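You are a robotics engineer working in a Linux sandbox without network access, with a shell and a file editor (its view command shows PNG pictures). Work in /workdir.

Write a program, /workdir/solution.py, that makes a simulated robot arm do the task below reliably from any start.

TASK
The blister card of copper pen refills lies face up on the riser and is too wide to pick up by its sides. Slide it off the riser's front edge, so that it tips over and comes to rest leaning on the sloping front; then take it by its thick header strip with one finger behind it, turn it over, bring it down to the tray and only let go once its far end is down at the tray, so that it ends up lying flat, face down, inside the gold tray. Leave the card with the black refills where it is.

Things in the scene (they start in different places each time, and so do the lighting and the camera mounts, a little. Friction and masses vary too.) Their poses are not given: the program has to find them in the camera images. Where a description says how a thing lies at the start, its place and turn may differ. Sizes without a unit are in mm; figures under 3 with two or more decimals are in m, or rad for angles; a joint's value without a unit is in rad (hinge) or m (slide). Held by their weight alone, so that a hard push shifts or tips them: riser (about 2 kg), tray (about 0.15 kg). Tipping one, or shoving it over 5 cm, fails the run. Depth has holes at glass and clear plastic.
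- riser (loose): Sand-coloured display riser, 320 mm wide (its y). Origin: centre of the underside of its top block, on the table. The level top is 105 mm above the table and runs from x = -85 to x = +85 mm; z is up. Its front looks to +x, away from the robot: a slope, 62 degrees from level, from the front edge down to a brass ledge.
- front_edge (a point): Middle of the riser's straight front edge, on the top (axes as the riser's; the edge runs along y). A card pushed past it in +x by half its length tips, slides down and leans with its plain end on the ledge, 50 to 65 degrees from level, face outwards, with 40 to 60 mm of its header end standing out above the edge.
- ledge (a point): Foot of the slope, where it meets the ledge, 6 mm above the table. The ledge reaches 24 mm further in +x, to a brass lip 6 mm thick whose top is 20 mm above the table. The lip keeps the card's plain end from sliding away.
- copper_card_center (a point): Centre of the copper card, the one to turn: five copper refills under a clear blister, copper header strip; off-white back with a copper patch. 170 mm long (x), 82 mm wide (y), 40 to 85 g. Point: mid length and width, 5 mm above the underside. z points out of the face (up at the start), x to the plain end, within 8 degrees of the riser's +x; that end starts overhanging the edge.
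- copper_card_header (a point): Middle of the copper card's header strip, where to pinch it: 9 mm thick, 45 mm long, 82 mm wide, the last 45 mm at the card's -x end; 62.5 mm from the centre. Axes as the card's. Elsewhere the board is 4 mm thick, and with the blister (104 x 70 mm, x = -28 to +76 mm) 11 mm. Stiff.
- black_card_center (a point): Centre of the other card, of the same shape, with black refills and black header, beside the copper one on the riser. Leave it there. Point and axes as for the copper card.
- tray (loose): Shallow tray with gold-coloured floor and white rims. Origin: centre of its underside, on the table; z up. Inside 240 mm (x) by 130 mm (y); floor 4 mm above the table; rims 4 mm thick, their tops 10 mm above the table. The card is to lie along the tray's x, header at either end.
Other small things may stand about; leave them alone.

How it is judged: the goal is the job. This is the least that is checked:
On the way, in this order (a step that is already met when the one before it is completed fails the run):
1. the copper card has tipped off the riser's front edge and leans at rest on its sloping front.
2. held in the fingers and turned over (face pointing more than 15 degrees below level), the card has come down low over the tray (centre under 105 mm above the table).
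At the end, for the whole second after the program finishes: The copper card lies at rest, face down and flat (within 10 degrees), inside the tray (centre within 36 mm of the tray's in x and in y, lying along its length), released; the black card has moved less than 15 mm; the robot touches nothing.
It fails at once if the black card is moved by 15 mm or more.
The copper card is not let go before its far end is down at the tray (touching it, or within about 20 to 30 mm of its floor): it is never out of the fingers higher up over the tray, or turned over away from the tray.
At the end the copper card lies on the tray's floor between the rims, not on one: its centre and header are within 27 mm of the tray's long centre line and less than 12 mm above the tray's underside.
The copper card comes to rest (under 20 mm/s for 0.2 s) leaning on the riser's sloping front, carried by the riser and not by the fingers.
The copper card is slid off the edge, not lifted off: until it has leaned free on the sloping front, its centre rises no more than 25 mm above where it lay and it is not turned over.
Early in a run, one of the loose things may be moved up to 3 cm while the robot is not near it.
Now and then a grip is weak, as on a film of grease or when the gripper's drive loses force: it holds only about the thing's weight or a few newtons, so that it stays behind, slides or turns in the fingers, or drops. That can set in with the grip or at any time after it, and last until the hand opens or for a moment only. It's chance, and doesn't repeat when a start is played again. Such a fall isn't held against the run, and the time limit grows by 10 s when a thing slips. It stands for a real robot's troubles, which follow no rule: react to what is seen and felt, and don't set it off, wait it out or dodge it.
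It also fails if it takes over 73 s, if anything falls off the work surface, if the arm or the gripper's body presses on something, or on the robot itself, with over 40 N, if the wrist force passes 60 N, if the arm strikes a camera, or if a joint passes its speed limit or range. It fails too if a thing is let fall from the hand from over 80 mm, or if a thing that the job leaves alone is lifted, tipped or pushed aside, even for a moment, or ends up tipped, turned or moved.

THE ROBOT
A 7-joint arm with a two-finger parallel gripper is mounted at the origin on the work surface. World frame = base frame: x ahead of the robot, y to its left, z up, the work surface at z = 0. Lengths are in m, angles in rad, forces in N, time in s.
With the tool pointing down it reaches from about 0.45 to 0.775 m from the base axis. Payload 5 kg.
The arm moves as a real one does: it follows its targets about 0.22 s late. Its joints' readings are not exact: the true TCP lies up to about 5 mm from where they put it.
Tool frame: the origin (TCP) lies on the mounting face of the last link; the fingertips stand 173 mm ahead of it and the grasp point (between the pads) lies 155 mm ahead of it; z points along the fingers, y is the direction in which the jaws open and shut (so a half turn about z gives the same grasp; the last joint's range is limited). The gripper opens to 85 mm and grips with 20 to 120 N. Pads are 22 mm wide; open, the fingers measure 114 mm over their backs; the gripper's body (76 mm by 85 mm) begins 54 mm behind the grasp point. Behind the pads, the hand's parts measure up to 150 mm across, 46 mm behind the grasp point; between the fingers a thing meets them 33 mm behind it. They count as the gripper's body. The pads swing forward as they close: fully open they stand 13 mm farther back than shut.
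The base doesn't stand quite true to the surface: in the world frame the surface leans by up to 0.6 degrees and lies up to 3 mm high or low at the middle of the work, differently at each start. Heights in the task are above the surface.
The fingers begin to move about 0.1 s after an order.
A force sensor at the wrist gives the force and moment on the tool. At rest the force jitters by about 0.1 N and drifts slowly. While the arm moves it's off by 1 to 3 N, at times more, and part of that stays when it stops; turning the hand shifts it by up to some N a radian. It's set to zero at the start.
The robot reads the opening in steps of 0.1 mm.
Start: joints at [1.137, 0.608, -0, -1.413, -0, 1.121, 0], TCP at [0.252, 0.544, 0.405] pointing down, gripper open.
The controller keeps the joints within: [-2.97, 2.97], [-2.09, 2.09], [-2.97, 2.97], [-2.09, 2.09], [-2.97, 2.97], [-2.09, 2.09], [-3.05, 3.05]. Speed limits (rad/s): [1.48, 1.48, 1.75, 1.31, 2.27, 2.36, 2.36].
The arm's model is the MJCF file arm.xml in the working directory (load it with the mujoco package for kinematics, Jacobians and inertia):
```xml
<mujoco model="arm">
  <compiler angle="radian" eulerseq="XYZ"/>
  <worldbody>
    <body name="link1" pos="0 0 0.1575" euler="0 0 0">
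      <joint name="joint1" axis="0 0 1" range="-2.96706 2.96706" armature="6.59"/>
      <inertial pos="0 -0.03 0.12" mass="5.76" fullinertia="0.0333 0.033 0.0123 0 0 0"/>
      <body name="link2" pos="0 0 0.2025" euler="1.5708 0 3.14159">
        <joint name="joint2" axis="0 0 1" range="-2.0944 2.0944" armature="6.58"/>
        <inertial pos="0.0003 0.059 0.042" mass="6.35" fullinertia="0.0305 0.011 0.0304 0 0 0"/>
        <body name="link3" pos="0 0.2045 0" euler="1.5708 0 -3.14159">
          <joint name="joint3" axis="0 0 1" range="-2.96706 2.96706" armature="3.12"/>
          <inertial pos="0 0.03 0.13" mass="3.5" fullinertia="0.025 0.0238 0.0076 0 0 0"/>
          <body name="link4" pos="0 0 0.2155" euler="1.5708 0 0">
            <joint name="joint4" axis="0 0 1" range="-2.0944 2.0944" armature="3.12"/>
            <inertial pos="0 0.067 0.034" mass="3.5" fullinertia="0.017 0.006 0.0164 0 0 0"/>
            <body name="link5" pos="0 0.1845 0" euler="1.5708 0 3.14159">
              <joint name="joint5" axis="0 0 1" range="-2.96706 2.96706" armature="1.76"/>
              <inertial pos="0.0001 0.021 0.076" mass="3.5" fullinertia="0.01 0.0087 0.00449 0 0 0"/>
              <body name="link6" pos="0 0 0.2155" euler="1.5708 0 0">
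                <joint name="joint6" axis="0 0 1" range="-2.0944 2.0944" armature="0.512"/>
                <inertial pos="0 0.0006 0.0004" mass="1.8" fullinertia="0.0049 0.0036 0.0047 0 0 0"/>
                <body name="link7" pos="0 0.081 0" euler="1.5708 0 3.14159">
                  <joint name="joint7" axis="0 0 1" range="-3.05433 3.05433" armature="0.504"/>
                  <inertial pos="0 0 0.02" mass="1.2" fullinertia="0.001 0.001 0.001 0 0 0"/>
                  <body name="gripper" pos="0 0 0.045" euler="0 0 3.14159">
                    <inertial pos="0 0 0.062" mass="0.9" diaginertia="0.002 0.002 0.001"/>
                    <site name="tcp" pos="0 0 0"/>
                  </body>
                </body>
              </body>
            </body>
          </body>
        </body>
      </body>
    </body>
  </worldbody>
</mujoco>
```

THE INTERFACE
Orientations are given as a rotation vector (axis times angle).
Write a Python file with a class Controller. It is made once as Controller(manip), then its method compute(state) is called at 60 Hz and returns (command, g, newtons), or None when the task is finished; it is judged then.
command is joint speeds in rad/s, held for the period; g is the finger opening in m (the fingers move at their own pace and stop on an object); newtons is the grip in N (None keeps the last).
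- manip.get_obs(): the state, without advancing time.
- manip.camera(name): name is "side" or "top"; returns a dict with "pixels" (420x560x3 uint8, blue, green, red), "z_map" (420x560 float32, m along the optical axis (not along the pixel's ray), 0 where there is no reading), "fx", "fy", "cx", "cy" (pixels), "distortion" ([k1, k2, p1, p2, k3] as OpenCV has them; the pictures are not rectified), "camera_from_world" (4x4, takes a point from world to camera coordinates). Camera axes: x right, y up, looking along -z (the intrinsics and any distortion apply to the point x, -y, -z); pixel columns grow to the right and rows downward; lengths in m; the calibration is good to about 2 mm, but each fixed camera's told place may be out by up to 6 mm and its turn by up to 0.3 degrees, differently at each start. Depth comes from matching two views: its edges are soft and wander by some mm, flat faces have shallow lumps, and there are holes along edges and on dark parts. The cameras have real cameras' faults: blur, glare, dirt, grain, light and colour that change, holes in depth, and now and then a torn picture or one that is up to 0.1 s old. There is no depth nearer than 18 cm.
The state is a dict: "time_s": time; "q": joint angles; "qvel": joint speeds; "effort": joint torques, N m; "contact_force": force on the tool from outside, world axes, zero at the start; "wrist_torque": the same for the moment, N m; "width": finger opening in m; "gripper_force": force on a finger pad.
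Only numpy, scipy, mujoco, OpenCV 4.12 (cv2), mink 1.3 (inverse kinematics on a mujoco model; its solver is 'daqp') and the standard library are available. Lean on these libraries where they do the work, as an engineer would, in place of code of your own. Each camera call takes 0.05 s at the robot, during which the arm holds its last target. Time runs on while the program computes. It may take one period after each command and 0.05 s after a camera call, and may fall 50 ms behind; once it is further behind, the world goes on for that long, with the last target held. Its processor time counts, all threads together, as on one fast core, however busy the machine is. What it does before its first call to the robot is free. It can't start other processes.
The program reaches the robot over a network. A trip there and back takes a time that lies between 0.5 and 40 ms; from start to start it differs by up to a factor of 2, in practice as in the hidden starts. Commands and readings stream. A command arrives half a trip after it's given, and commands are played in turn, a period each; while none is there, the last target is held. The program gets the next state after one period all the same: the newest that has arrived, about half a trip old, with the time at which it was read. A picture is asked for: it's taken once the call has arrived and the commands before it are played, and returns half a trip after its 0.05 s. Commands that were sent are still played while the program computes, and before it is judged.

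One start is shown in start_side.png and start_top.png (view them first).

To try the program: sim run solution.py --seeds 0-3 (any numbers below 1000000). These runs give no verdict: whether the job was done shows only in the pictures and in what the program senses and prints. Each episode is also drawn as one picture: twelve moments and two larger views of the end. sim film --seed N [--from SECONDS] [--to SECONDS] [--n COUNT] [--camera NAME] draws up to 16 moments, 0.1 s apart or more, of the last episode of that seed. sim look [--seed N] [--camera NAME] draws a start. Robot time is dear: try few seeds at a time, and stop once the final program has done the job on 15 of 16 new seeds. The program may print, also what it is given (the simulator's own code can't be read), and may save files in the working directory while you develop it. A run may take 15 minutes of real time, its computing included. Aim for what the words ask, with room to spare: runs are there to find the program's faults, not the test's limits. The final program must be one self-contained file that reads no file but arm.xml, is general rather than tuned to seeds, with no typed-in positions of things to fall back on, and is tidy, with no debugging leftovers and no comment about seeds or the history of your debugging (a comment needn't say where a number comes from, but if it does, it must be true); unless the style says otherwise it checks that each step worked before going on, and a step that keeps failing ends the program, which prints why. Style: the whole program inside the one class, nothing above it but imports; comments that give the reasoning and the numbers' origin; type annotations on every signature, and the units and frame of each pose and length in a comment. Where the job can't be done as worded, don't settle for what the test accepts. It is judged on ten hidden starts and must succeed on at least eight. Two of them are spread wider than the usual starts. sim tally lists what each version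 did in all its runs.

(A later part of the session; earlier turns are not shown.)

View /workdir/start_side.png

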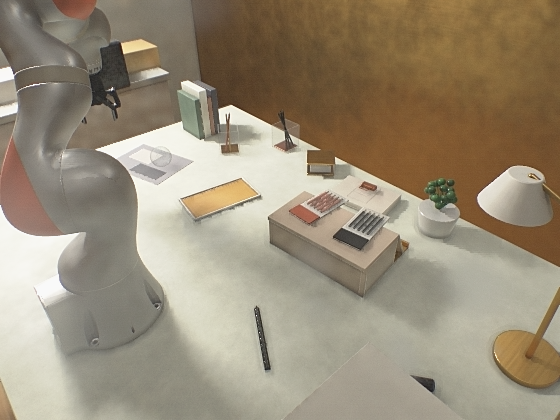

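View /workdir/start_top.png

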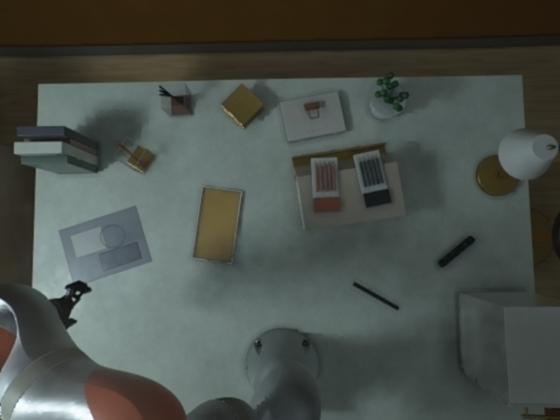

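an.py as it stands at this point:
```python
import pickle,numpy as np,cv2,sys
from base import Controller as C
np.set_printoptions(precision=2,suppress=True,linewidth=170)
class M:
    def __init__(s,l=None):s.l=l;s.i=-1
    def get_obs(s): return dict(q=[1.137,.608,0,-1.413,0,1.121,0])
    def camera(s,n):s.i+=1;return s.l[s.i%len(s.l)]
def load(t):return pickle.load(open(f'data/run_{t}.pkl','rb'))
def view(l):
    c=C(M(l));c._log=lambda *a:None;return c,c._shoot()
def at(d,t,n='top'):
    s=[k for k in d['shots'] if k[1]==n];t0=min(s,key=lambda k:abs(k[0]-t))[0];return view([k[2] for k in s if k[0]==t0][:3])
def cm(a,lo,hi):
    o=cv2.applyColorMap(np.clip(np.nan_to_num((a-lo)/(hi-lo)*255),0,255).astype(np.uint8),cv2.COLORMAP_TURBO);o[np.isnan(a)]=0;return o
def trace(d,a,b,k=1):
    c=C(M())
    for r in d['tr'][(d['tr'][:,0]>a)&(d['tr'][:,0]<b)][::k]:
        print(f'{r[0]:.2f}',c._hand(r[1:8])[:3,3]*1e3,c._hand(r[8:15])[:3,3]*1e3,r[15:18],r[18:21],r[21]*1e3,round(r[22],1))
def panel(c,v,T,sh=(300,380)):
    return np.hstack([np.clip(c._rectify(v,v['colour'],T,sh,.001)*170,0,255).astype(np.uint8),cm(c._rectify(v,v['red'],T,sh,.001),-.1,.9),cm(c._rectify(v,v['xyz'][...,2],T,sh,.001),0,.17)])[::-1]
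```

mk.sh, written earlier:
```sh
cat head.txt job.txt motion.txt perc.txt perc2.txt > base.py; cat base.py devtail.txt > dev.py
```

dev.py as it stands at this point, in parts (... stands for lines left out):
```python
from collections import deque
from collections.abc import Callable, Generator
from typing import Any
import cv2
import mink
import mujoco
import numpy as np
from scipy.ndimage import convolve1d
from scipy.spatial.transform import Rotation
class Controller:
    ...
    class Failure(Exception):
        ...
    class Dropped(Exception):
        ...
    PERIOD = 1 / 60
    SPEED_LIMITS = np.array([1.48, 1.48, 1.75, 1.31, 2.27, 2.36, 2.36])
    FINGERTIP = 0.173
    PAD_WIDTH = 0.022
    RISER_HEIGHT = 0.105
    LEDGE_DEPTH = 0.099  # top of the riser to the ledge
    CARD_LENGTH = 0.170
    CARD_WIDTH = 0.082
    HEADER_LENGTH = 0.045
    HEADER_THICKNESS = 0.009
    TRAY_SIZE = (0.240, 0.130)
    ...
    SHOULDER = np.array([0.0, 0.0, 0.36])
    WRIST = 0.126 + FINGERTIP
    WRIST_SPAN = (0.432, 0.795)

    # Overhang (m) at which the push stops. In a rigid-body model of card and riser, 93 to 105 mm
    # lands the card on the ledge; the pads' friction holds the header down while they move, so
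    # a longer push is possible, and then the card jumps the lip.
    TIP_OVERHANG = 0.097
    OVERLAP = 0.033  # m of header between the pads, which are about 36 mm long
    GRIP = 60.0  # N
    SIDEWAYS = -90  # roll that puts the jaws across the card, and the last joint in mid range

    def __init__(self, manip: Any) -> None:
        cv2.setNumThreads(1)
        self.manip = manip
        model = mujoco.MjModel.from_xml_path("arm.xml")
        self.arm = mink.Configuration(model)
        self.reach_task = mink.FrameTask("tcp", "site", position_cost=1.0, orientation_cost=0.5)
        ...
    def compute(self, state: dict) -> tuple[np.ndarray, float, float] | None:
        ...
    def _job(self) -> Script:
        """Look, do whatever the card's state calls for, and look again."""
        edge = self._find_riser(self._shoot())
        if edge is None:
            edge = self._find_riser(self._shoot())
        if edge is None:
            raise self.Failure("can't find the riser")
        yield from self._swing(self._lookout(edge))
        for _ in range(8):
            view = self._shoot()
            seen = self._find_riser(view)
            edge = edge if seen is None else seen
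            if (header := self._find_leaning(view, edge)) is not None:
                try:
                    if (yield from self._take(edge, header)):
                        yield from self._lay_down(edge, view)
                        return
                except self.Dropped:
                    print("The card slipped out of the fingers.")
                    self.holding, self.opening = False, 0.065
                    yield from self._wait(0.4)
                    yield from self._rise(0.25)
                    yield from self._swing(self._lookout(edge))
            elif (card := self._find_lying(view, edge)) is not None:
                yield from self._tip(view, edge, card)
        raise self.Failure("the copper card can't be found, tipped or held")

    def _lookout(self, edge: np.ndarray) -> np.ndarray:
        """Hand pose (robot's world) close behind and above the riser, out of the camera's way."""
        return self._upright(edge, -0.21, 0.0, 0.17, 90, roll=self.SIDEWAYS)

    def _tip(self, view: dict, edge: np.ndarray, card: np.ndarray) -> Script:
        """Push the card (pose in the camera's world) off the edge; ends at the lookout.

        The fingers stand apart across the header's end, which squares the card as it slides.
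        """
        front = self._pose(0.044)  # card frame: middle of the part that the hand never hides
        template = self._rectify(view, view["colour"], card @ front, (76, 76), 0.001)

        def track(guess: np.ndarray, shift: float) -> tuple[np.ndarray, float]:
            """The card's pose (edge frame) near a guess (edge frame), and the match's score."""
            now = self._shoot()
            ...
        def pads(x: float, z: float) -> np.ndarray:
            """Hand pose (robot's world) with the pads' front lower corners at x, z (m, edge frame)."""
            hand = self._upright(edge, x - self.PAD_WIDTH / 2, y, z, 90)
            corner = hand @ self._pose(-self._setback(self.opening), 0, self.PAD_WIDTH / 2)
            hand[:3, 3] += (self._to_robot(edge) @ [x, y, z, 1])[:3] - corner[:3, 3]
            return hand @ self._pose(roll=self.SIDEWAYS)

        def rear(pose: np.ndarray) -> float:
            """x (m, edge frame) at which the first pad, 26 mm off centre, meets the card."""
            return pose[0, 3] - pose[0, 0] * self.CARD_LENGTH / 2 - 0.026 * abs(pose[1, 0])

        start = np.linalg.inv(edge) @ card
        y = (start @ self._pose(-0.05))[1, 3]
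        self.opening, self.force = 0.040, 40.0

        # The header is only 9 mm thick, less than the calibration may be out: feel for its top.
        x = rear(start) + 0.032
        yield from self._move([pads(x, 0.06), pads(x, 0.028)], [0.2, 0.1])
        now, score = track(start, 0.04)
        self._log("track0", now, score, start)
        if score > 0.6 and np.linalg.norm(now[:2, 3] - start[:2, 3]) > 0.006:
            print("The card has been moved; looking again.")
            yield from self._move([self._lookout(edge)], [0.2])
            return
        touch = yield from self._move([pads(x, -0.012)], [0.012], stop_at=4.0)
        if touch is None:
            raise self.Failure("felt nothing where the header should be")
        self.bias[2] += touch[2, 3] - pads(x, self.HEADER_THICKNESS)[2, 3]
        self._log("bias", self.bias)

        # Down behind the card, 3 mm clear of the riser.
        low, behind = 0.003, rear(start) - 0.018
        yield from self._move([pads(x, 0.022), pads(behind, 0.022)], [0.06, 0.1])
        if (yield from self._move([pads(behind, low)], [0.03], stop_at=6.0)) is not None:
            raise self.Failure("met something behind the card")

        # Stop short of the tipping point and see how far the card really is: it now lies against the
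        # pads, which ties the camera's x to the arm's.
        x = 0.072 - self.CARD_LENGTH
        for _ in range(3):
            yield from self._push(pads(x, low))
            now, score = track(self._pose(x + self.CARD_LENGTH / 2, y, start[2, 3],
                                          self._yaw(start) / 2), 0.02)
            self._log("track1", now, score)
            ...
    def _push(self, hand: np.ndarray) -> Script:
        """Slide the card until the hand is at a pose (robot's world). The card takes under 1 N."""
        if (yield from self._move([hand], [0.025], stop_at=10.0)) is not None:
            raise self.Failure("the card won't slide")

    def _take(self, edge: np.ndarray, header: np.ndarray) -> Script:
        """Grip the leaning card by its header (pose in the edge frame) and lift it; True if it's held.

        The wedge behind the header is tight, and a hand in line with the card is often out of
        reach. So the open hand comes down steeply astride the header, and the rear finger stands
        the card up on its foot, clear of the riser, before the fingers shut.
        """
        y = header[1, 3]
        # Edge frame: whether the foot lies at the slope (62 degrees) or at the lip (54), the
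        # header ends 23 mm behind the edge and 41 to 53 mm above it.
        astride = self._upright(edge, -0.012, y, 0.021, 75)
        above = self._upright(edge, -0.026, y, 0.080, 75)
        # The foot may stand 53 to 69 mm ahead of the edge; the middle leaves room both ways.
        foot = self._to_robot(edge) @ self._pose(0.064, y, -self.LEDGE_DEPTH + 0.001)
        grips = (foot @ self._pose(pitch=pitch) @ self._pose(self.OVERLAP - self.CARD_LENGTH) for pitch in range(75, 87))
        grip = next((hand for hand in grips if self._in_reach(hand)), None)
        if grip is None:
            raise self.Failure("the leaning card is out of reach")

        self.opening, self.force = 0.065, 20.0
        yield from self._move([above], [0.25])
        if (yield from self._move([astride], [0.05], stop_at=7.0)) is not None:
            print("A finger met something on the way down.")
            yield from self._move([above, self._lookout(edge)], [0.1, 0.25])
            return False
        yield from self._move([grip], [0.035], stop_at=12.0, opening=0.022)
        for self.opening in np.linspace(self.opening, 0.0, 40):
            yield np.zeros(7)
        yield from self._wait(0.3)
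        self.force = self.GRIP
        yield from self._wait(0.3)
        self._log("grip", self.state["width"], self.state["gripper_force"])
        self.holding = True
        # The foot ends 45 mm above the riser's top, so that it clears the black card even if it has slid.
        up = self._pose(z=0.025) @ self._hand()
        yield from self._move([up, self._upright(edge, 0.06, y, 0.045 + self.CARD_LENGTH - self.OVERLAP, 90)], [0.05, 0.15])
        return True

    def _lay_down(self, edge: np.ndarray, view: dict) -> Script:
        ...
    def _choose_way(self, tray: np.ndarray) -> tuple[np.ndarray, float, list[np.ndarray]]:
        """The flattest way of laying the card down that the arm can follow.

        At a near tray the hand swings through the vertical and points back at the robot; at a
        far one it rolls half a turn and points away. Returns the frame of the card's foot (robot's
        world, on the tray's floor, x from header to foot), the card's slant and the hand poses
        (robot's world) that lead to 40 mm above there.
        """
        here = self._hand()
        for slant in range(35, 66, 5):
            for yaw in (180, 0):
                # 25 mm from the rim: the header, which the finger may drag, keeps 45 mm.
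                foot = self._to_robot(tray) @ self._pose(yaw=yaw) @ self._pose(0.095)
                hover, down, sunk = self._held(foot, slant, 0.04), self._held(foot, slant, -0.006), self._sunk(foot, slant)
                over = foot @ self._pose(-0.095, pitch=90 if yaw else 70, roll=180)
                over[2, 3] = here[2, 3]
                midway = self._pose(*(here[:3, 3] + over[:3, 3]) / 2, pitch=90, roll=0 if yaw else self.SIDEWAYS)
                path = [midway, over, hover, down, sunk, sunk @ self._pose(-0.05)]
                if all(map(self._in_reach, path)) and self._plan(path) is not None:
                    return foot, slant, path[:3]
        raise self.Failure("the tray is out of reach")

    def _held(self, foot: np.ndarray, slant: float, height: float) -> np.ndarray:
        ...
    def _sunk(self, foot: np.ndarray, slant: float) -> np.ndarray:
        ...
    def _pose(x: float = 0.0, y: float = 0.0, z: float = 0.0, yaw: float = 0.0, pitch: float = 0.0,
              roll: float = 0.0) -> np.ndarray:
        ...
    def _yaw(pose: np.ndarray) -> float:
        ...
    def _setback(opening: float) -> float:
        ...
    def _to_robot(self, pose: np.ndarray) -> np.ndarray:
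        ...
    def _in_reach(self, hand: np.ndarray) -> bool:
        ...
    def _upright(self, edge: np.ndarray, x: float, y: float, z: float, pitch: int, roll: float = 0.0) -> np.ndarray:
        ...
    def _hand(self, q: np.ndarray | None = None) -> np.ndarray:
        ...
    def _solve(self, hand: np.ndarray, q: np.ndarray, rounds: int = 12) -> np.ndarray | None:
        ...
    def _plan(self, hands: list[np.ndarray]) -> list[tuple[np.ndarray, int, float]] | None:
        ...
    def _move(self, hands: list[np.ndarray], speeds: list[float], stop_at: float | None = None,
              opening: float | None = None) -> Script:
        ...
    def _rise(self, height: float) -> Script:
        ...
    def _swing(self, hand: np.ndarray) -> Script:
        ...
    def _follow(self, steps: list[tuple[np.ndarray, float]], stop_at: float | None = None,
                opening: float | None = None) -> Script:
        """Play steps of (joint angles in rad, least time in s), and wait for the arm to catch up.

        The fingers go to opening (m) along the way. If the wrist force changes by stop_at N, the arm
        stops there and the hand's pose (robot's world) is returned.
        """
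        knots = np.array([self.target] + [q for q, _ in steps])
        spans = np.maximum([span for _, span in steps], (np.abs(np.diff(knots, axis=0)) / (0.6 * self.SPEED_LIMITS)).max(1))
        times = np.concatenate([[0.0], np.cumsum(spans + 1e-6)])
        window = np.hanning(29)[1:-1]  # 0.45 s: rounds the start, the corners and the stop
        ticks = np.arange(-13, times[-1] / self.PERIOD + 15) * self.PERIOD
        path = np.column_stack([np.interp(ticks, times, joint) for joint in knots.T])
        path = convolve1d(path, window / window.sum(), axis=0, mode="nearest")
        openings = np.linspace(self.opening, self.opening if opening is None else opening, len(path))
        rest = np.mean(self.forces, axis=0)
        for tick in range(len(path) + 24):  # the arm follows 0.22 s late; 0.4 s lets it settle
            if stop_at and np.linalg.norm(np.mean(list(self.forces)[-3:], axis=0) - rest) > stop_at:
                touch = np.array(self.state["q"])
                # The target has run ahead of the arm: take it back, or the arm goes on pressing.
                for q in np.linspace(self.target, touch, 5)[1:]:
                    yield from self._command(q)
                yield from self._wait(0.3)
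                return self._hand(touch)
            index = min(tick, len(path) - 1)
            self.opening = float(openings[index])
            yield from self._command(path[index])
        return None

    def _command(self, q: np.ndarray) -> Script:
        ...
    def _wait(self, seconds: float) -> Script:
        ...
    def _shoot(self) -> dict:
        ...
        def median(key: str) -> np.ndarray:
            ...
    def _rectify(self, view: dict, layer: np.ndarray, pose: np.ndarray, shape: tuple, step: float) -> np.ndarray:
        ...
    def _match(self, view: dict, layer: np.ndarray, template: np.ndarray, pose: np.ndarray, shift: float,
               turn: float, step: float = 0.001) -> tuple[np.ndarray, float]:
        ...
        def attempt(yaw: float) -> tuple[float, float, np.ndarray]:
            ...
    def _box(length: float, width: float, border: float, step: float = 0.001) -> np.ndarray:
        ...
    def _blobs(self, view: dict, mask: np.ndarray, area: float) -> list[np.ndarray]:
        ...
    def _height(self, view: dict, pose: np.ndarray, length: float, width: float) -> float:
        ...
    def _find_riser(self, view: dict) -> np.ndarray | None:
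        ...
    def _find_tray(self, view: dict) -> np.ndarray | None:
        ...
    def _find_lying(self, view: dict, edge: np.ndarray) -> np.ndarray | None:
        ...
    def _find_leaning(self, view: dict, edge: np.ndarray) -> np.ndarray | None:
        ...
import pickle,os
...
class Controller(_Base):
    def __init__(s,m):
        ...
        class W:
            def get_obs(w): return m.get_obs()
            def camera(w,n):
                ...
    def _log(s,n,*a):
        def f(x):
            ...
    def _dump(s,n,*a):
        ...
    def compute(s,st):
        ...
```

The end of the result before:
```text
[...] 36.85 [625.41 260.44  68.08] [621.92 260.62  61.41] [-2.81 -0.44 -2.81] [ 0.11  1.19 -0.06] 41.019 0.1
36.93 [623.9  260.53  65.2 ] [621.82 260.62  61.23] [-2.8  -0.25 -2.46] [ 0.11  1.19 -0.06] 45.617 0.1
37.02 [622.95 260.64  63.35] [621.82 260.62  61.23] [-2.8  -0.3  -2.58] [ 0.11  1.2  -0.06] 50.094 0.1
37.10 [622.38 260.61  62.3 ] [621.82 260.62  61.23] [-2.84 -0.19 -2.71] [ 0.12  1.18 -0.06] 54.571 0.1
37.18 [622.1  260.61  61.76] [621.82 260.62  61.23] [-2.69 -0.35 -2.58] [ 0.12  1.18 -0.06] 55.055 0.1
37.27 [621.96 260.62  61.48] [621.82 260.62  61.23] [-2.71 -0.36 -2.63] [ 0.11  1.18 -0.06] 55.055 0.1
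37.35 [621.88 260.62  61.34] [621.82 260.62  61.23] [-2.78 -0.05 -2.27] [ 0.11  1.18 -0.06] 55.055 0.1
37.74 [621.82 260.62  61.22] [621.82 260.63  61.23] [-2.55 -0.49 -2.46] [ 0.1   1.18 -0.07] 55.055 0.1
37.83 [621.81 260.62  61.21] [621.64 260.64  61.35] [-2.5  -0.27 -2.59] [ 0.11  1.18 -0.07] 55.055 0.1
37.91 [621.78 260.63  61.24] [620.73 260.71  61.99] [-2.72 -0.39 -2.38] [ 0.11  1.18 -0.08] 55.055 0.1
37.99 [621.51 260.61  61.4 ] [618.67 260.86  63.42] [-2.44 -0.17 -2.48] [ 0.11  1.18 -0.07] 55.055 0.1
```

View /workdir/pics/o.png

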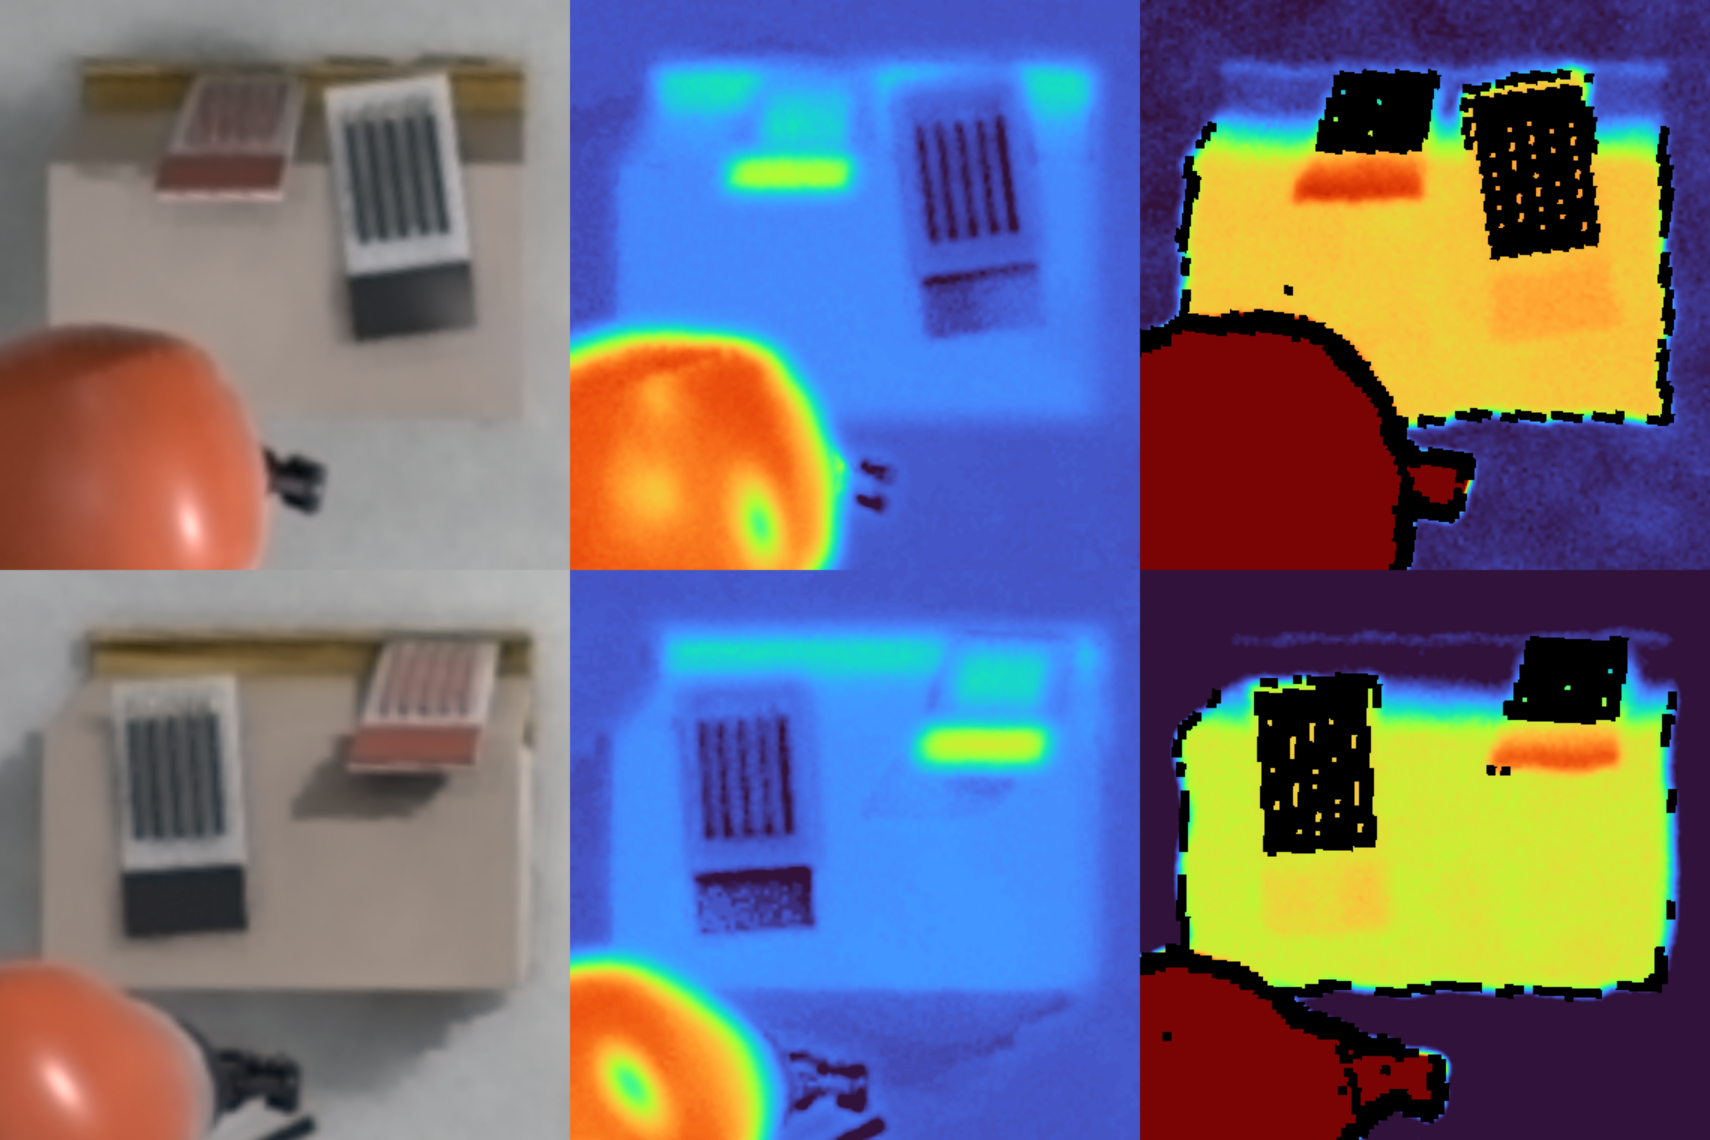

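```bash
cd /workdir; python - <<'E'
from an import *
d=load('0b565e');c,v=at(d,0);e=c._find_riser(v);c,v=at(d,19.6);c._log=print;c._find_leaning(v,e)
d=load('75a796');o=[]
for t,n,a,h,b,top,side in d['ev']:
    r=[]
    for l in(top,side):
        c,v=view(l);T=c._pose(*-b)@h@c._pose(.052) if n=='hover' else c._pose(.65,.258,.01)
        r.append(panel(c,v,T,(300,220)))
    o.append(np.hstack(r))
cv2.imwrite('pics/o.png',cv2.resize(np.vstack(o),None,fx=1.3,fy=1.3))
E
```

View /workdir/pics/o.png

```text
leaning [[ 0.54 -0.    0.84 -0.01]
 [-0.    1.   -0.   -0.04]
 [-0.84  0.    0.54  0.03]
 [ 0.    0.    0.    1.  ]] 0.8455166816711426 0.027307674288749695
```

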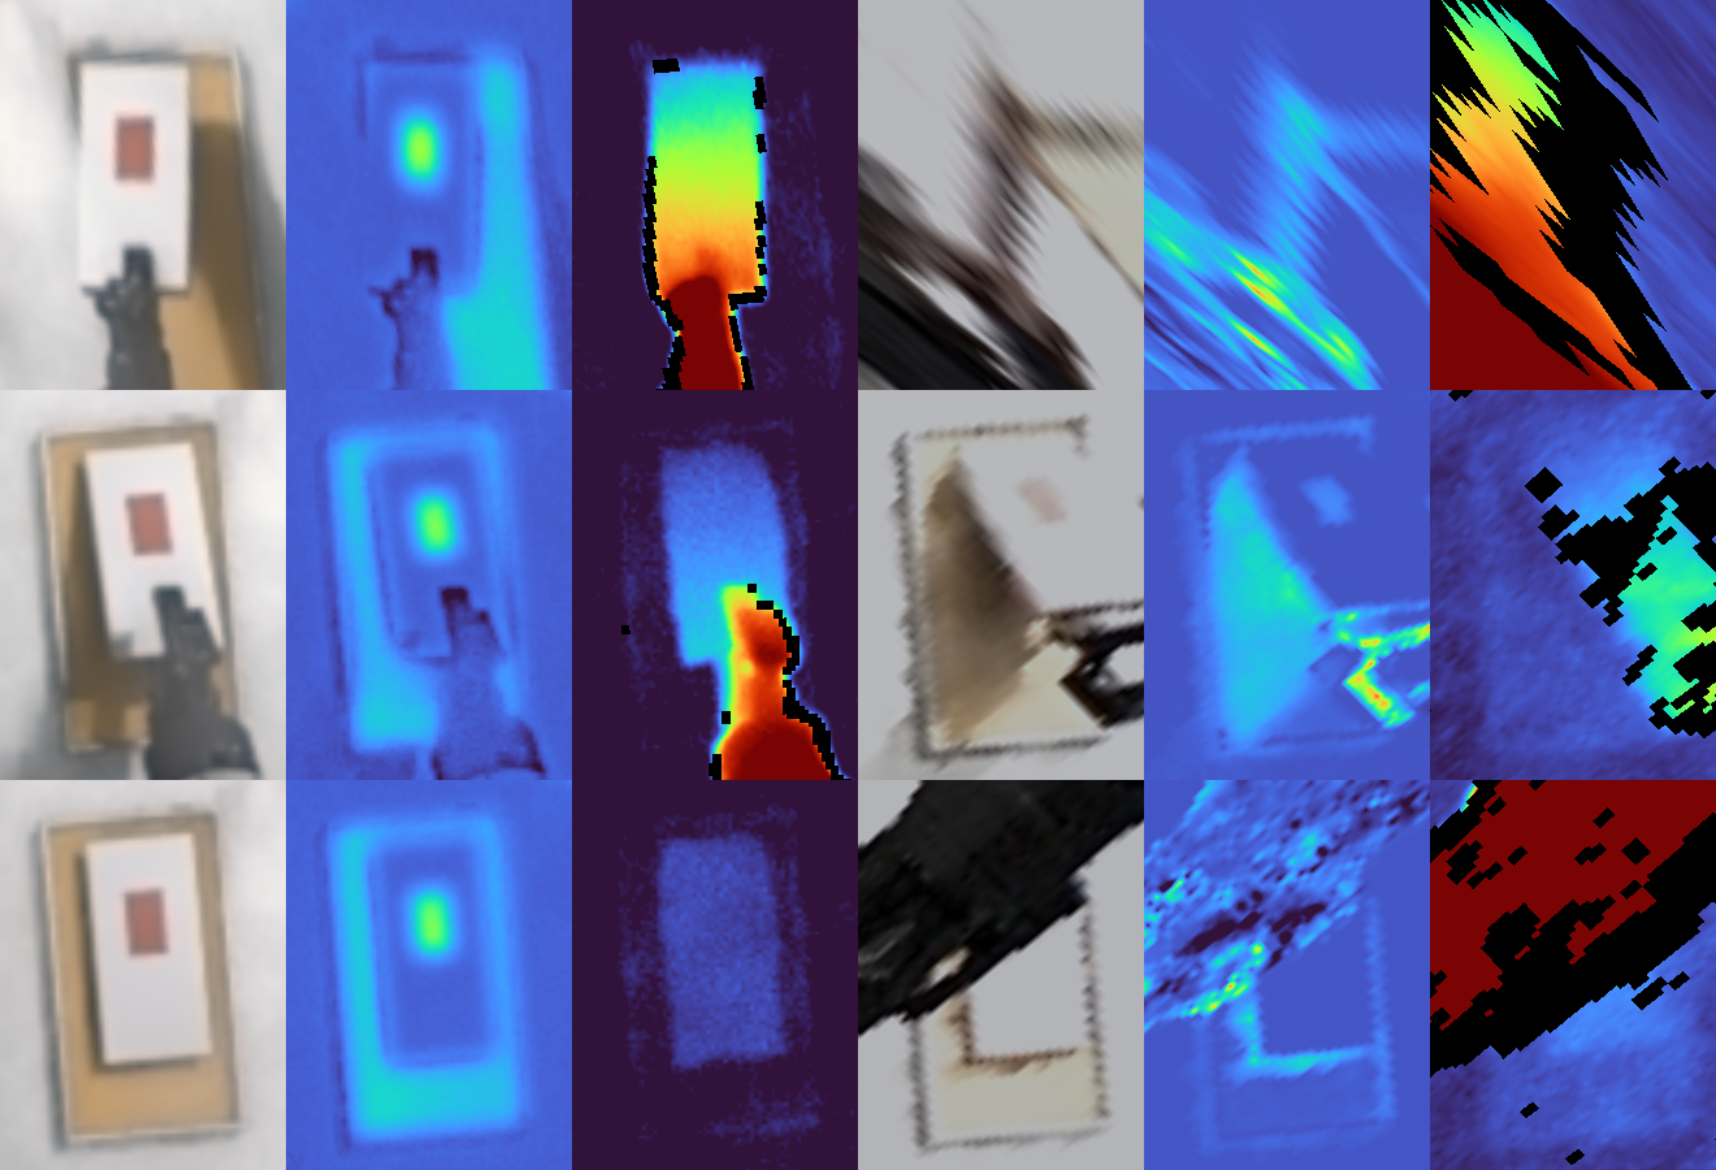

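```bash
cd /workdir; cat > job.txt <<'E'
    # ------------------------------------------------------------------ the job

    def _job(self) -> Script:
        """Look, do whatever the card's state calls for, and look again."""
        for _ in range(3):
            if (edge := self._find_riser(self._shoot())) is not None:
                break
        else:
            raise self.Failure("can't find the riser")
        yield from self._swing(self._lookout(edge))
        tray = None
        for _ in range(8):
            # Things may have been moved, so each round measures them afresh.
            view = self._shoot()
            if (seen := self._find_riser(view)) is not None:
                edge = seen
            self._log("edge", seen)
            if (header := self._find_leaning(view, edge)) is not None:
                if (seen := self._find_tray(view)) is not None:
                    tray = seen
                self._log("tray", seen)
                if tray is None:
                    continue
                try:
                    if (yield from self._take(edge, header)):
                        yield from self._lay_down(tray, view)
                except self.Dropped:
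                    print("The card slipped out of the fingers.")
                    self._log("DROP", self._hand())
                    self.holding, self.opening = False, 0.040
                    yield from self._wait(0.4)
                yield from self._rise(0.25)
                yield from self._swing(self._lookout(edge))
            elif (card := self._find_lying(view, edge)) is not None:
                yield from self._tip(view, edge, card)
            elif tray is not None and (card := self._find_laid(view, tray)) is not None:
                self._dump("end", tray)
                return
        self._dump("end", tray)
        raise self.Failure("the copper card can't be found, tipped or held")

    def _lookout(self, edge: np.ndarray) -> np.ndarray:
        """Hand pose (robot's world) on the way to the riser, drawn in so that the wrist hides none of it."""
        heading = np.arctan2(edge[1, 3], edge[0, 3])
        return self._pose(0.32 * np.cos(heading), 0.32 * np.sin(heading), 0.36, self._yaw(edge), 90, self.SIDEWAYS)

    def _tip(self, view: dict, edge: np.ndarray, card: np.ndarray) -> Script:
        """Push the card (pose in the camera's world) off the edge; ends at the lookout.

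        The fingers stand apart across the header's end, which squares the card as it slides.
        """
        front = self._pose(0.044)  # card frame: middle of the part that the hand doesn't hide
        template = self._rectify(view, view["colour"], card @ front, (76, 76), 0.001)
        start = np.linalg.inv(edge) @ card
        y = (start @ self._pose(-0.05))[1, 3]

        def track(guess: np.ndarray, shift: float) -> tuple[np.ndarray, float]:
            """The card's pose (edge frame) within shift m of a guess (edge frame), and the match's score."""
            now = self._shoot()
            pose, score = self._match(now, now["colour"], template, edge @ guess @ front, shift, 6)
            return np.linalg.inv(edge) @ pose @ np.linalg.inv(front), score

        def pads(x: float, z: float) -> np.ndarray:
            """Hand pose (robot's world) with the pads' front lower corners at x, z (m, edge frame)."""
            hand = self._upright(edge, x - self.PAD_WIDTH / 2, y, z, 90)
            corner = hand @ self._pose(-self._setback(self.opening), 0, self.PAD_WIDTH / 2)
            hand[:3, 3] += (self._to_robot(edge) @ [x, y, z, 1])[:3] - corner[:3, 3]
            return hand @ self._pose(roll=self.SIDEWAYS)

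        def rear(pose: np.ndarray) -> float:
            """x (m, edge frame) at which the first pad, 26 mm off centre, meets a card (edge frame)."""
            return pose[0, 3] - pose[0, 0] * self.CARD_LENGTH / 2 - 0.026 * abs(pose[1, 0])

        # The header is 9 mm thick, about what the calibration may be out by: feel for its top,
        # starting from the mean of the camera's height and the nominal one.
        self.opening, self.force = 0.040, 40.0
        self.bias[2] = (self.RISER_HEIGHT - edge[2, 3]) / 2
        x, top = rear(start) + 0.032, self.HEADER_THICKNESS
        yield from self._move([pads(x, top + 0.05), pads(x, top + 0.012)], [0.25, 0.1])
        now, score = track(start, 0.04)
        self._log("track0", now, score, start)
        if score > 0.6 and np.linalg.norm(now[:2, 3] - start[:2, 3]) > 0.007:
            print("The card has been moved; looking again.")
            yield from self._move([pads(x, 0.06), self._lookout(edge)], [0.2, 0.3])
            return
        # The contact is stiff (some 60 N per mm of travel), hence the crawl.
        touch = yield from self._move([pads(x, top - 0.015)], [0.005], stop_at=2.5)
        if touch is None:
            raise self.Failure("felt nothing where the header should be")
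        self._log("dz", touch[2, 3] - pads(x, top)[2, 3])
        self.bias[2] += touch[2, 3] - pads(x, top)[2, 3]

        low, behind = 0.003, rear(start) - 0.020  # down behind the card, 3 mm clear of the riser
        yield from self._move([pads(x, top + 0.012), pads(behind, top + 0.012), pads(behind, top + 0.003)], [0.06, 0.1, 0.05])
        if (yield from self._move([pads(behind, low)], [0.01], stop_at=5.0)) is not None:
            raise self.Failure("met something behind the card")

        # Stop short of the tipping point and see how far the card really is: it now lies against
        # the pads, which ties the camera's x to the arm's.
        for x in np.array([0.072, 0.080, 0.088]) - self.CARD_LENGTH:
            yield from self._push(pads(x, low), 0.03)
            now, score = track(self._pose(x + self.CARD_LENGTH / 2, y, start[2, 3], self._yaw(start) / 2), 0.02)
            self._log("track1", now, score)
            if score < 0.6:  # it has tipped already
                break
            if now[0, 3] > start[0, 3] + 0.005:
                self.bias += edge[:3, 0] * (x - rear(now))
                break
        self._log("bias", self.bias)

        for overhang in self.TIP_OVERHANG + np.array([0.0, 0.004, 0.008]):
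            x = overhang - self.CARD_LENGTH
            yield from self._push(pads(x, low), 0.02)
            yield from self._wait(0.6)
            far_end = self._height(self._shoot(), edge @ self._pose(0.06, y), 0.06, 0.08) - edge[2, 3]
            self._log("front z", far_end)
            if not far_end > -0.04:
                break
        yield from self._move([pads(x - 0.025, 0.02), pads(x - 0.04, 0.08), self._lookout(edge)], [0.08, 0.2, 0.3])

    def _push(self, hand: np.ndarray, speed: float) -> Script:
        """Slide the card at speed (m/s) until the hand is at a pose (robot's world); it takes under 1 N."""
        if (yield from self._move([hand], [speed], stop_at=8.0)) is not None:
            raise self.Failure("the card won't slide")

    def _take(self, edge: np.ndarray, header: np.ndarray) -> Script:
        """Grip the leaning card by its header (pose in the edge frame) and lift it; True if it's held.

        The wedge behind the header is tight, and a hand in line with the card is often out of
        reach. So the open hand comes down steeply astride the header, and the rear finger stands
        the card up on its foot, clear of the riser, before the fingers shut.
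        """
        y = header[1, 3]
        # Edge frame: whether the foot lies at the slope (62 degrees) or at the lip (54), the
        # header ends 23 mm behind the edge and 41 to 53 mm above it.
        astride = self._upright(edge, -0.012, y, 0.021, 75)
        above = self._upright(edge, -0.026, y, 0.080, 75)
        # The foot can stand 57 to 73 mm ahead of the edge; the middle leaves room both ways.
        # At 75 degrees a card that is lost falls back onto the slope.
        foot = self._to_robot(edge) @ self._pose(0.065, y, 0.001 - self.LEDGE_DEPTH)
        grips = (foot @ self._pose(pitch=pitch) @ self._pose(self.OVERLAP - self.CARD_LENGTH) for pitch in range(75, 87))
        grip = next((hand for hand in grips if self._in_reach(hand)), None)
        if grip is None:
            raise self.Failure("the leaning card is out of reach")

        self.opening, self.force = 0.065, 20.0
        yield from self._move([above], [0.3])
        if (yield from self._move([astride], [0.04], stop_at=6.0)) is not None:
            print("A finger met something on the way down.")
            return False
        yield from self._move([grip], [0.035], stop_at=12.0, opening=0.022)
        for _ in range(3):
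            if (yield from self._grip()):
                break
            print("The grip isn't firm; letting go.")
            self.opening = 0.035
            yield from self._wait(0.6)
        else:
            yield from self._move([astride], [0.04], opening=0.065)
            return False

        # The foot ends 40 mm above the riser's top: it clears the black card even if it has slid.
        self.holding = True
        yield from self._move([self._pose(z=0.025) @ grip, self._pose(z=self.LEDGE_DEPTH + 0.04) @ grip], [0.06, 0.15])
        return True

    def _grip(self) -> Script:
        """Shut softly, so that the card can settle between the pads, then hard; True if the header is firmly held."""
        self.force = 20.0
        for self.opening in np.linspace(self.opening, 0.0, 40):
            yield from self._command(self.target)
        yield from self._wait(0.2)
        self.force = self.GRIP
        yield from self._wait(0.4)
        self._log("grip", self.state["width"], self.state["gripper_force"])
        return abs(self.state["width"] - self.HEADER_THICKNESS) < 0.004 and self.state["gripper_force"] > self.GRIP / 2

    def _lay_down(self, tray: np.ndarray, view: dict) -> Script:
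        """Carry the card to the tray (camera's world), turn it over, set its far end down and let it sink flat."""
        foot, slant, approach = self._choose_way(tray, view)
        self._log("way", foot, slant)
        yield from self._move(approach, [0.3, 0.3, 0.18])
        self._dump("hover", foot, slant)

        # Aim the card itself, which may have slid or turned in the fingers.
        grasp = self._find_held(self._shoot())
        near = self._held(foot, slant, 0.016, grasp)
        if self._plan([near, self._held(foot, slant, -0.008, grasp)]) is None:
            grasp = None
        yield from self._move([self._held(foot, slant, 0.03, grasp)], [0.06], stop_at=4.0)
        # Even if the floor isn't felt, the end is within a few mm of it after this.
        touch = yield from self._move([self._held(foot, slant, -0.008, grasp)], [0.02], stop_at=2.5)
        self._log("touch", None if touch is None else touch[2, 3] - self._held(foot, slant, 0, grasp)[2, 3])

        # The header lies on the lower pad as the hand opens and sinks, then slides off its tip.
        self.holding = False
        sunk = self._sunk(foot, slant)
        sunk[:3, 3] += foot[:3, 1] * (foot[:3, 1] @ (self._hand()[:3, 3] - sunk[:3, 3]))
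        yield from self._move([sunk], [0.06], stop_at=10.0, opening=self.RELEASE)
        self._dump("sunk", foot, slant)
        yield from self._move([self._hand() @ self._pose(-0.05)], [0.06])

    def _choose_way(self, tray: np.ndarray, view: dict) -> tuple[np.ndarray, float, list[np.ndarray]]:
        """The flattest way of laying the card in the tray (camera's world) that the arm can follow.

        At a near tray the hand swings through the vertical and points back at the robot; at a
        far one it rolls half a turn and points away. Returns the frame of the card's foot (robot's
        world, on the tray's floor, x from header to foot), the card's slant and the hand poses
        (robot's world) that lead to 45 mm above there.
        """
        points = view["xyz"][::2, ::2].reshape(-1, 3) + self.bias
        things = points[(points[:, 2] > 0.025) & (points[:, 2] < 0.28) & (np.hypot(points[:, 0], points[:, 1]) > 0.2)]
        here, ways = self._hand(), []
        for slant in range(35, 66, 5):
            for yaw in (0, 180):
                foot = self._to_robot(tray) @ self._pose(yaw=yaw) @ self._pose(self.CARD_LENGTH / 2)
                # The card hangs upright until it is over the tray; pointing away keeps a far one in reach.
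                over = foot @ self._pose(-self.CARD_LENGTH / 2, pitch=90 if yaw else 75, roll=180)
                over[2, 3] = here[2, 3]
                midway = self._pose(*(here[:3, 3] + over[:3, 3]) / 2, pitch=90, roll=0 if yaw else self.SIDEWAYS)
                sunk = self._sunk(foot, slant)
                path = [midway, over, self._held(foot, slant, 0.045), self._held(foot, slant, -0.008), sunk,
                        sunk @ self._pose(-0.05)]
                if all(map(self._in_reach, path)):
                    room = min(self._clearance(hand, things) for hand in path[3:])
                    ways.append((slant + 2000 * max(0.0, 0.025 - room), foot, slant, path, room))
        for _, foot, slant, path, room in sorted(ways, key=lambda way: way[0]):
            if self._plan(path) is not None:
                self._log("room", room)
                return foot, slant, path[:3]
        raise self.Failure("the tray is out of reach")

    @staticmethod
    def _clearance(hand: np.ndarray, points: np.ndarray) -> float:
        """Least gap (m) between points and balls round the hand and wrist at a pose (both robot's world)."""
        balls = ((0.06, 0.055), (0.12, 0.05), (0.18, 0.055), (0.24, 0.07), (0.30, 0.09))  # m: behind the tips, radius
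        return min(np.linalg.norm(points - (hand[:3, 3] - back * hand[:3, 0]), axis=1).min(initial=1.0) - radius
                   for back, radius in balls)

    def _held(self, foot: np.ndarray, slant: float, height: float, grasp: np.ndarray | None = None) -> np.ndarray:
        """Hand pose (robot's world) that holds the card face down at a slant, its end height m above foot.

        grasp is the card's pose in the hand frame, if it has been measured.
        """
        if grasp is None:
            grasp = self._pose(self.CARD_LENGTH / 2 - self.OVERLAP)
        card = foot @ self._pose(z=height + 0.002, pitch=slant, roll=180) @ self._pose(-self.CARD_LENGTH / 2)
        return card @ np.linalg.inv(grasp)

    def _sunk(self, foot: np.ndarray, slant: float) -> np.ndarray:
        """Hand pose (robot's world) at which the header's end, 22 mm up the lower pad, is 45 mm above the floor."""
        height = 0.045
        end = foot @ self._pose(-np.sqrt(self.CARD_LENGTH**2 - height**2), 0, height)
        on_pad = self._pose(0.022 + self._setback(self.RELEASE), 0, -self.RELEASE / 2)
        hands = [end @ self._pose(pitch=slant + steeper, roll=180) @ on_pad for steeper in (0, 5, 10, 15)]
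        return next((hand for hand in hands if self._in_reach(hand) and self._in_reach(hand @ self._pose(-0.05))), hands[0])

E
cat >> perc2.txt <<'E'

    def _find_held(self, view: dict) -> np.ndarray | None:
        """Pose (hand frame) of the held card, from its outline in depth; None if the arm hides it."""
        hand = self._pose(*-self.bias) @ self._hand()
        off_plane = np.abs((view["xyz"] - hand[:3, 3]) @ hand[:3, 2])
        layer = np.where(np.isnan(off_plane), 0.5, off_plane < 0.014)
        # The far 120 mm of the card and a 16 mm border; the middle of that is 33 mm ahead of its centre.
        template = self._box(self.CARD_LENGTH, self.CARD_WIDTH, 0.016, 0.002)[-68:]
        guess = hand @ self._pose(self.CARD_LENGTH / 2 - self.OVERLAP + 0.033)
        pose, score = self._match(view, layer, template, guess, 0.05, 30, 0.002)
        grasp = np.linalg.inv(hand) @ pose @ self._pose(-0.033)
        self._log("held", grasp, score)
        return grasp if score > 0.75 else None

    def _find_laid(self, view: dict, tray: np.ndarray) -> np.ndarray | None:
        """Pose (tray frame, x along the tray's) of the card's back if it shows against the tray's gold."""
        template = self._box(self.CARD_LENGTH, self.CARD_WIDTH, 0.010, 0.002)
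        card, score = self._match(view, -view["gold"], template, tray @ self._pose(z=0.011), 0.044, 24, 0.002)
        card = np.linalg.inv(tray) @ card
        self._log("laid", card, score)
        return card if score > 0.5 else None
E
python - <<'E'
h=open('head.txt').read()
h=h.replace("    GRIP = 60.0  # N\n","    GRIP = 60.0  # N\n    RELEASE = 0.055  # m: opening at which the upper finger clears the sinking card\n")
open('head.txt','w').write(h)
m=open('motion.txt').read()
a=m.index("            if stop_at and");b=m.index("            index = min(")
m=m[:a]+'''            if stop_at and np.linalg.norm(self.forces[-1] - rest) > stop_at:
                touch = np.array(self.state["q"])
                # The target has run ahead of the arm: put it as far behind, which brakes at once.
                back = 2 * touch - self.target
                for q in [back] * 6 + [touch] * 12:
                    yield from self._command(q)
                return self._hand(touch)
'''+m[b:]
open('motion.txt','w').write(m)
E
sh mk.sh; sim run dev.py --seeds 0-3
```

```text
seed 0: stopped at 49.86 s: the program stopped with an error, or used up its computing time (49.86 s, 0.46 s of it while the program computed)
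  peaks (forces smoothed over 0.04 s; joint_speed as a share of its limit): {'wrist_N': 12.61, 'joint_speed': 0.6}
  printed:
    Traceback (most recent call last):
      File "/workdir/dev.py", line 681, in compute
        if r is None: pickle.dump(dict(tr=np.array(s.tr),shots=s.shots,ev=s.ev),open(f'/workdir/data/run_{s.tag}.pkl','wb'))
                      ~~~~~~~~~~~^^^^^^^^^^^^^^^^^^^^^^^^^^^^^^^^^^^^^^^^^^^^^^^^^^^^^^^^^^^^^^^^^^^^^^^^^^^^^^^^^^^^^^^^^^^
    OSError: [Errno 27] File too large
    tag 18402c
    2.7 edge [561.5, -181.3, 109.2, -8.9]
    2.7 leaning [6.5, -61.5, 6.5, 13.6] 0.4865 0.0116
    2.7 lying [-99.7, -70.3, 9.0, 3.5] 0.8894 0.0079
    5.4 track0 [-36.4, -66.2, 9.0, 4.5] 0.8694 [-37.4, -66.5, 9.0, 3.5]
    8.3 dz 0.0019
    14.3 track1 [-12.0, -72.0, 9.0, -0.3] 0.9723
    14.3 bias [-0.0008, 0.0001, -0.0002]
    17.1 front z 0.0087
    18.9 front z 0.0091
    20.8 front z -0.1035
    23.4 edge [561.3, -181.0, 109.0, -8.5]
    23.4 leaning [-9.8, -73.0, 31.7, -0.9] 0.8494 0.026
    23.4 tray [390.1, 320.6, 12.4, 14.3]
    31.3 grip 0.0081 59.5899
    33.4 room 0.0668
    33.4 way [306.9, 299.7, 12.2, -165.7] 35
    37.4 held [-2.4, 41.8, -0.0, 5.5] 0.2088
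    41.5 touch -0.0046
    49.3 edge [561.9, -180.4, 109.0, -8.5]
    49.3 leaning [-15.7, 146.9, 40.6, -13.6] 0.3957 0.0008
    49.3 lying [-142.3, 112.6, 9.0, -4.0] 0.6643 0.0018
    49.3 laid [0.1, -6.0, 11.0, 0.5] 0.7636
seed 1: stopped at 49.78 s: the program stopped with an error, or used up its computing time (49.78 s, 0.46 s of it while the program computed)
  peaks (forces smoothed over 0.04 s; joint_speed as a share of its limit): {'wrist_N': 9.09, 'joint_speed': 0.6}
  printed:
    Traceback (most recent call last):
      File "/workdir/dev.py", line 681, in compute
        if r is None: pickle.dump(dict(tr=np.array(s.tr),shots=s.shots,ev=s.ev),open(f'/workdir/data/run_{s.tag}.pkl','wb'))
                      ~~~~~~~~~~~^^^^^^^^^^^^^^^^^^^^^^^^^^^^^^^^^^^^^^^^^^^^^^^^^^^^^^^^^^^^^^^^^^^^^^^^^^^^^^^^^^^^^^^^^^^
    OSError: [Errno 27] File too large
    tag 482907
    2.8 edge [573.4, -208.1, 99.6, 7.3]
    2.8 leaning [4.9, -79.7, 8.9, 13.6] 0.49 0.0094
    2.8 lying [-99.7, -77.8, 9.0, -0.5] 0.8901 0.0075
    5.7 track0 [-37.2, -78.8, 9.0, -0.0] 0.9964 [-37.2, -78.4, 9.0, -0.5]
    7.8 dz 0.0059
    13.7 track1 [-18.0, -76.3, 9.0, 0.2] 0.991
    13.7 bias [0.0051, 0.0007, 0.0086]
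    16.9 front z 0.0044
    18.7 front z 0.0031
    20.5 front z -0.1062
    23.3 edge [573.8, -208.3, 99.4, 7.3]
    23.3 leaning [-9.4, -77.0, 31.0, 4.6] 0.8581 0.0294
    23.3 tray [655.5, 240.7, -1.4, -15.0]
    31.4 grip 0.008 63.7347
    33.5 room 0.21
    33.5 way [742.7, 219.3, 7.1, -15.0] 35
    37.4 held [54.5, -26.5, -0.0, 1.0] 0.9494
    41.6 touch -0.0028
    49.2 edge [574.0, -208.4, 99.4, 7.6]
    49.2 leaning [-13.7, 145.8, 37.6, -8.2] 0.4151 -0.0016
    49.2 lying [-148.9, 117.8, 9.0, -3.0] 0.6362 0.0003
    49.2 laid [-3.9, -4.1, 11.0, 1.0] 0.824
seed 2: stopped at 48.23 s: the program stopped with an error, or used up its computing time (48.23 s, 0.45 s of it while the program computed)
  peaks (forces smoothed over 0.04 s; joint_speed as a share of its limit): {'wrist_N': 8.74, 'joint_speed': 0.6}
  printed:
    Traceback (most recent call last):
      File "/workdir/dev.py", line 681, in compute
        if r is None: pickle.dump(dict(tr=np.array(s.tr),shots=s.shots,ev=s.ev),open(f'/workdir/data/run_{s.tag}.pkl','wb'))
                      ~~~~~~~~~~~^^^^^^^^^^^^^^^^^^^^^^^^^^^^^^^^^^^^^^^^^^^^^^^^^^^^^^^^^^^^^^^^^^^^^^^^^^^^^^^^^^^^^^^^^^^
    OSError: [Errno 27] File too large
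    tag 259bd8
    2.6 edge [610.9, -114.1, 107.4, -7.2]
    2.6 leaning [1.8, -74.4, 13.8, 13.6] 0.4675 0.0131
    2.6 lying [-105.4, -63.5, 9.0, -6.5] 0.8815 0.01
    5.3 track0 [-41.4, -71.7, 9.0, -4.0] 0.6314 [-43.3, -70.6, 9.0, -6.5]
    8.6 dz -0.0002
    14.8 track1 [-8.0, -61.3, 9.0, -0.2] 0.8688
    14.8 bias [-0.0048, 0.0006, -0.0014]
    17.4 front z 0.3599
    19.3 front z 0.3669
    21.1 front z 0.371
    23.7 edge [611.4, -113.4, 107.9, -6.9]
    23.7 leaning [-10.3, -62.0, 32.3, -1.8] 0.8426 0.027
    23.7 tray [610.7, 229.0, 10.1, 18.5]
    31.7 grip 0.0081 59.5331
    33.8 room 0.094
    33.8 way [686.5, 256.6, 8.7, 18.5] 50
    37.4 held [56.1, -10.3, -0.0, 0.5] 0.6496
    41.1 touch 0.0005
    47.6 edge [611.2, -113.0, 107.6, -6.8]
    47.6 leaning [1.0, 142.2, 15.0, -4.6] 0.3832 -0.0153
    47.6 lying [-141.3, 115.0, 9.0, -6.0] 0.6599 0.0019
    47.6 laid [12.1, 7.8, 11.0, -1.0] 0.783
seed 3: stopped at 46.64 s: the program stopped with an error, or used up its computing time (46.64 s, 0.49 s of it while the program computed)
  peaks (forces smoothed over 0.04 s; joint_speed as a share of its limit): {'wrist_N': 12.2, 'joint_speed': 0.6}
  printed:
    Traceback (most recent call last):
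      File "/workdir/dev.py", line 681, in compute
        if r is None: pickle.dump(dict(tr=np.array(s.tr),shots=s.shots,ev=s.ev),open(f'/workdir/data/run_{s.tag}.pkl','wb'))
                      ~~~~~~~~~~~^^^^^^^^^^^^^^^^^^^^^^^^^^^^^^^^^^^^^^^^^^^^^^^^^^^^^^^^^^^^^^^^^^^^^^^^^^^^^^^^^^^^^^^^^^^
    OSError: [Errno 27] File too large
    tag 267bc9
    2.6 edge [610.4, -144.9, 105.7, 1.5]
    2.6 leaning [5.1, -81.7, 8.7, 13.6] 0.4456 0.0124
    2.6 lying [-95.4, -72.9, 9.0, -5.0] 0.885 0.0107
    5.5 track0 [-31.1, -77.3, 9.0, -4.0] 0.7172 [-33.2, -78.4, 9.0, -5.0]
    8.9 dz -0.0004
    14.7 track1 [-13.0, -72.2, 9.0, -1.0] 0.9501
    14.7 bias [0.0004, 0.0, -0.0008]
    17.6 front z -0.0995
    20.3 edge [610.0, -145.2, 105.8, 1.3]
    20.3 leaning [-8.8, -69.0, 30.1, 0.0] 0.8539 0.0262
    20.3 tray [537.7, 306.2, 5.0, -8.6]
    28.4 grip 0.0083 58.4259
    30.4 room 0.2378
    30.4 way [622.2, 293.5, 4.2, -8.6] 35
    34.6 held [55.9, 1.0, -0.0, 2.0] 0.9595
    38.5 touch -0.0012
    46.0 edge [610.0, -145.9, 105.5, 1.3]
    46.0 leaning [-16.4, 143.6, 41.8, -4.6] 0.4104 0.001
    46.0 lying [41.8, -89.9, 9.0, 0.5] 0.6538 -0.0938
    46.0 laid [0.1, -4.0, 11.0, 1.5] 0.8271
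seed 0 drawn, picture: /workdir/pics/film_14_0.png
seed 1 drawn, picture: /workdir/pics/film_14_1.png
seed 2 drawn, picture: /workdir/pics/film_14_2.png
seed 3 drawn, picture: /workdir/pics/film_14_3.png
4 run
```

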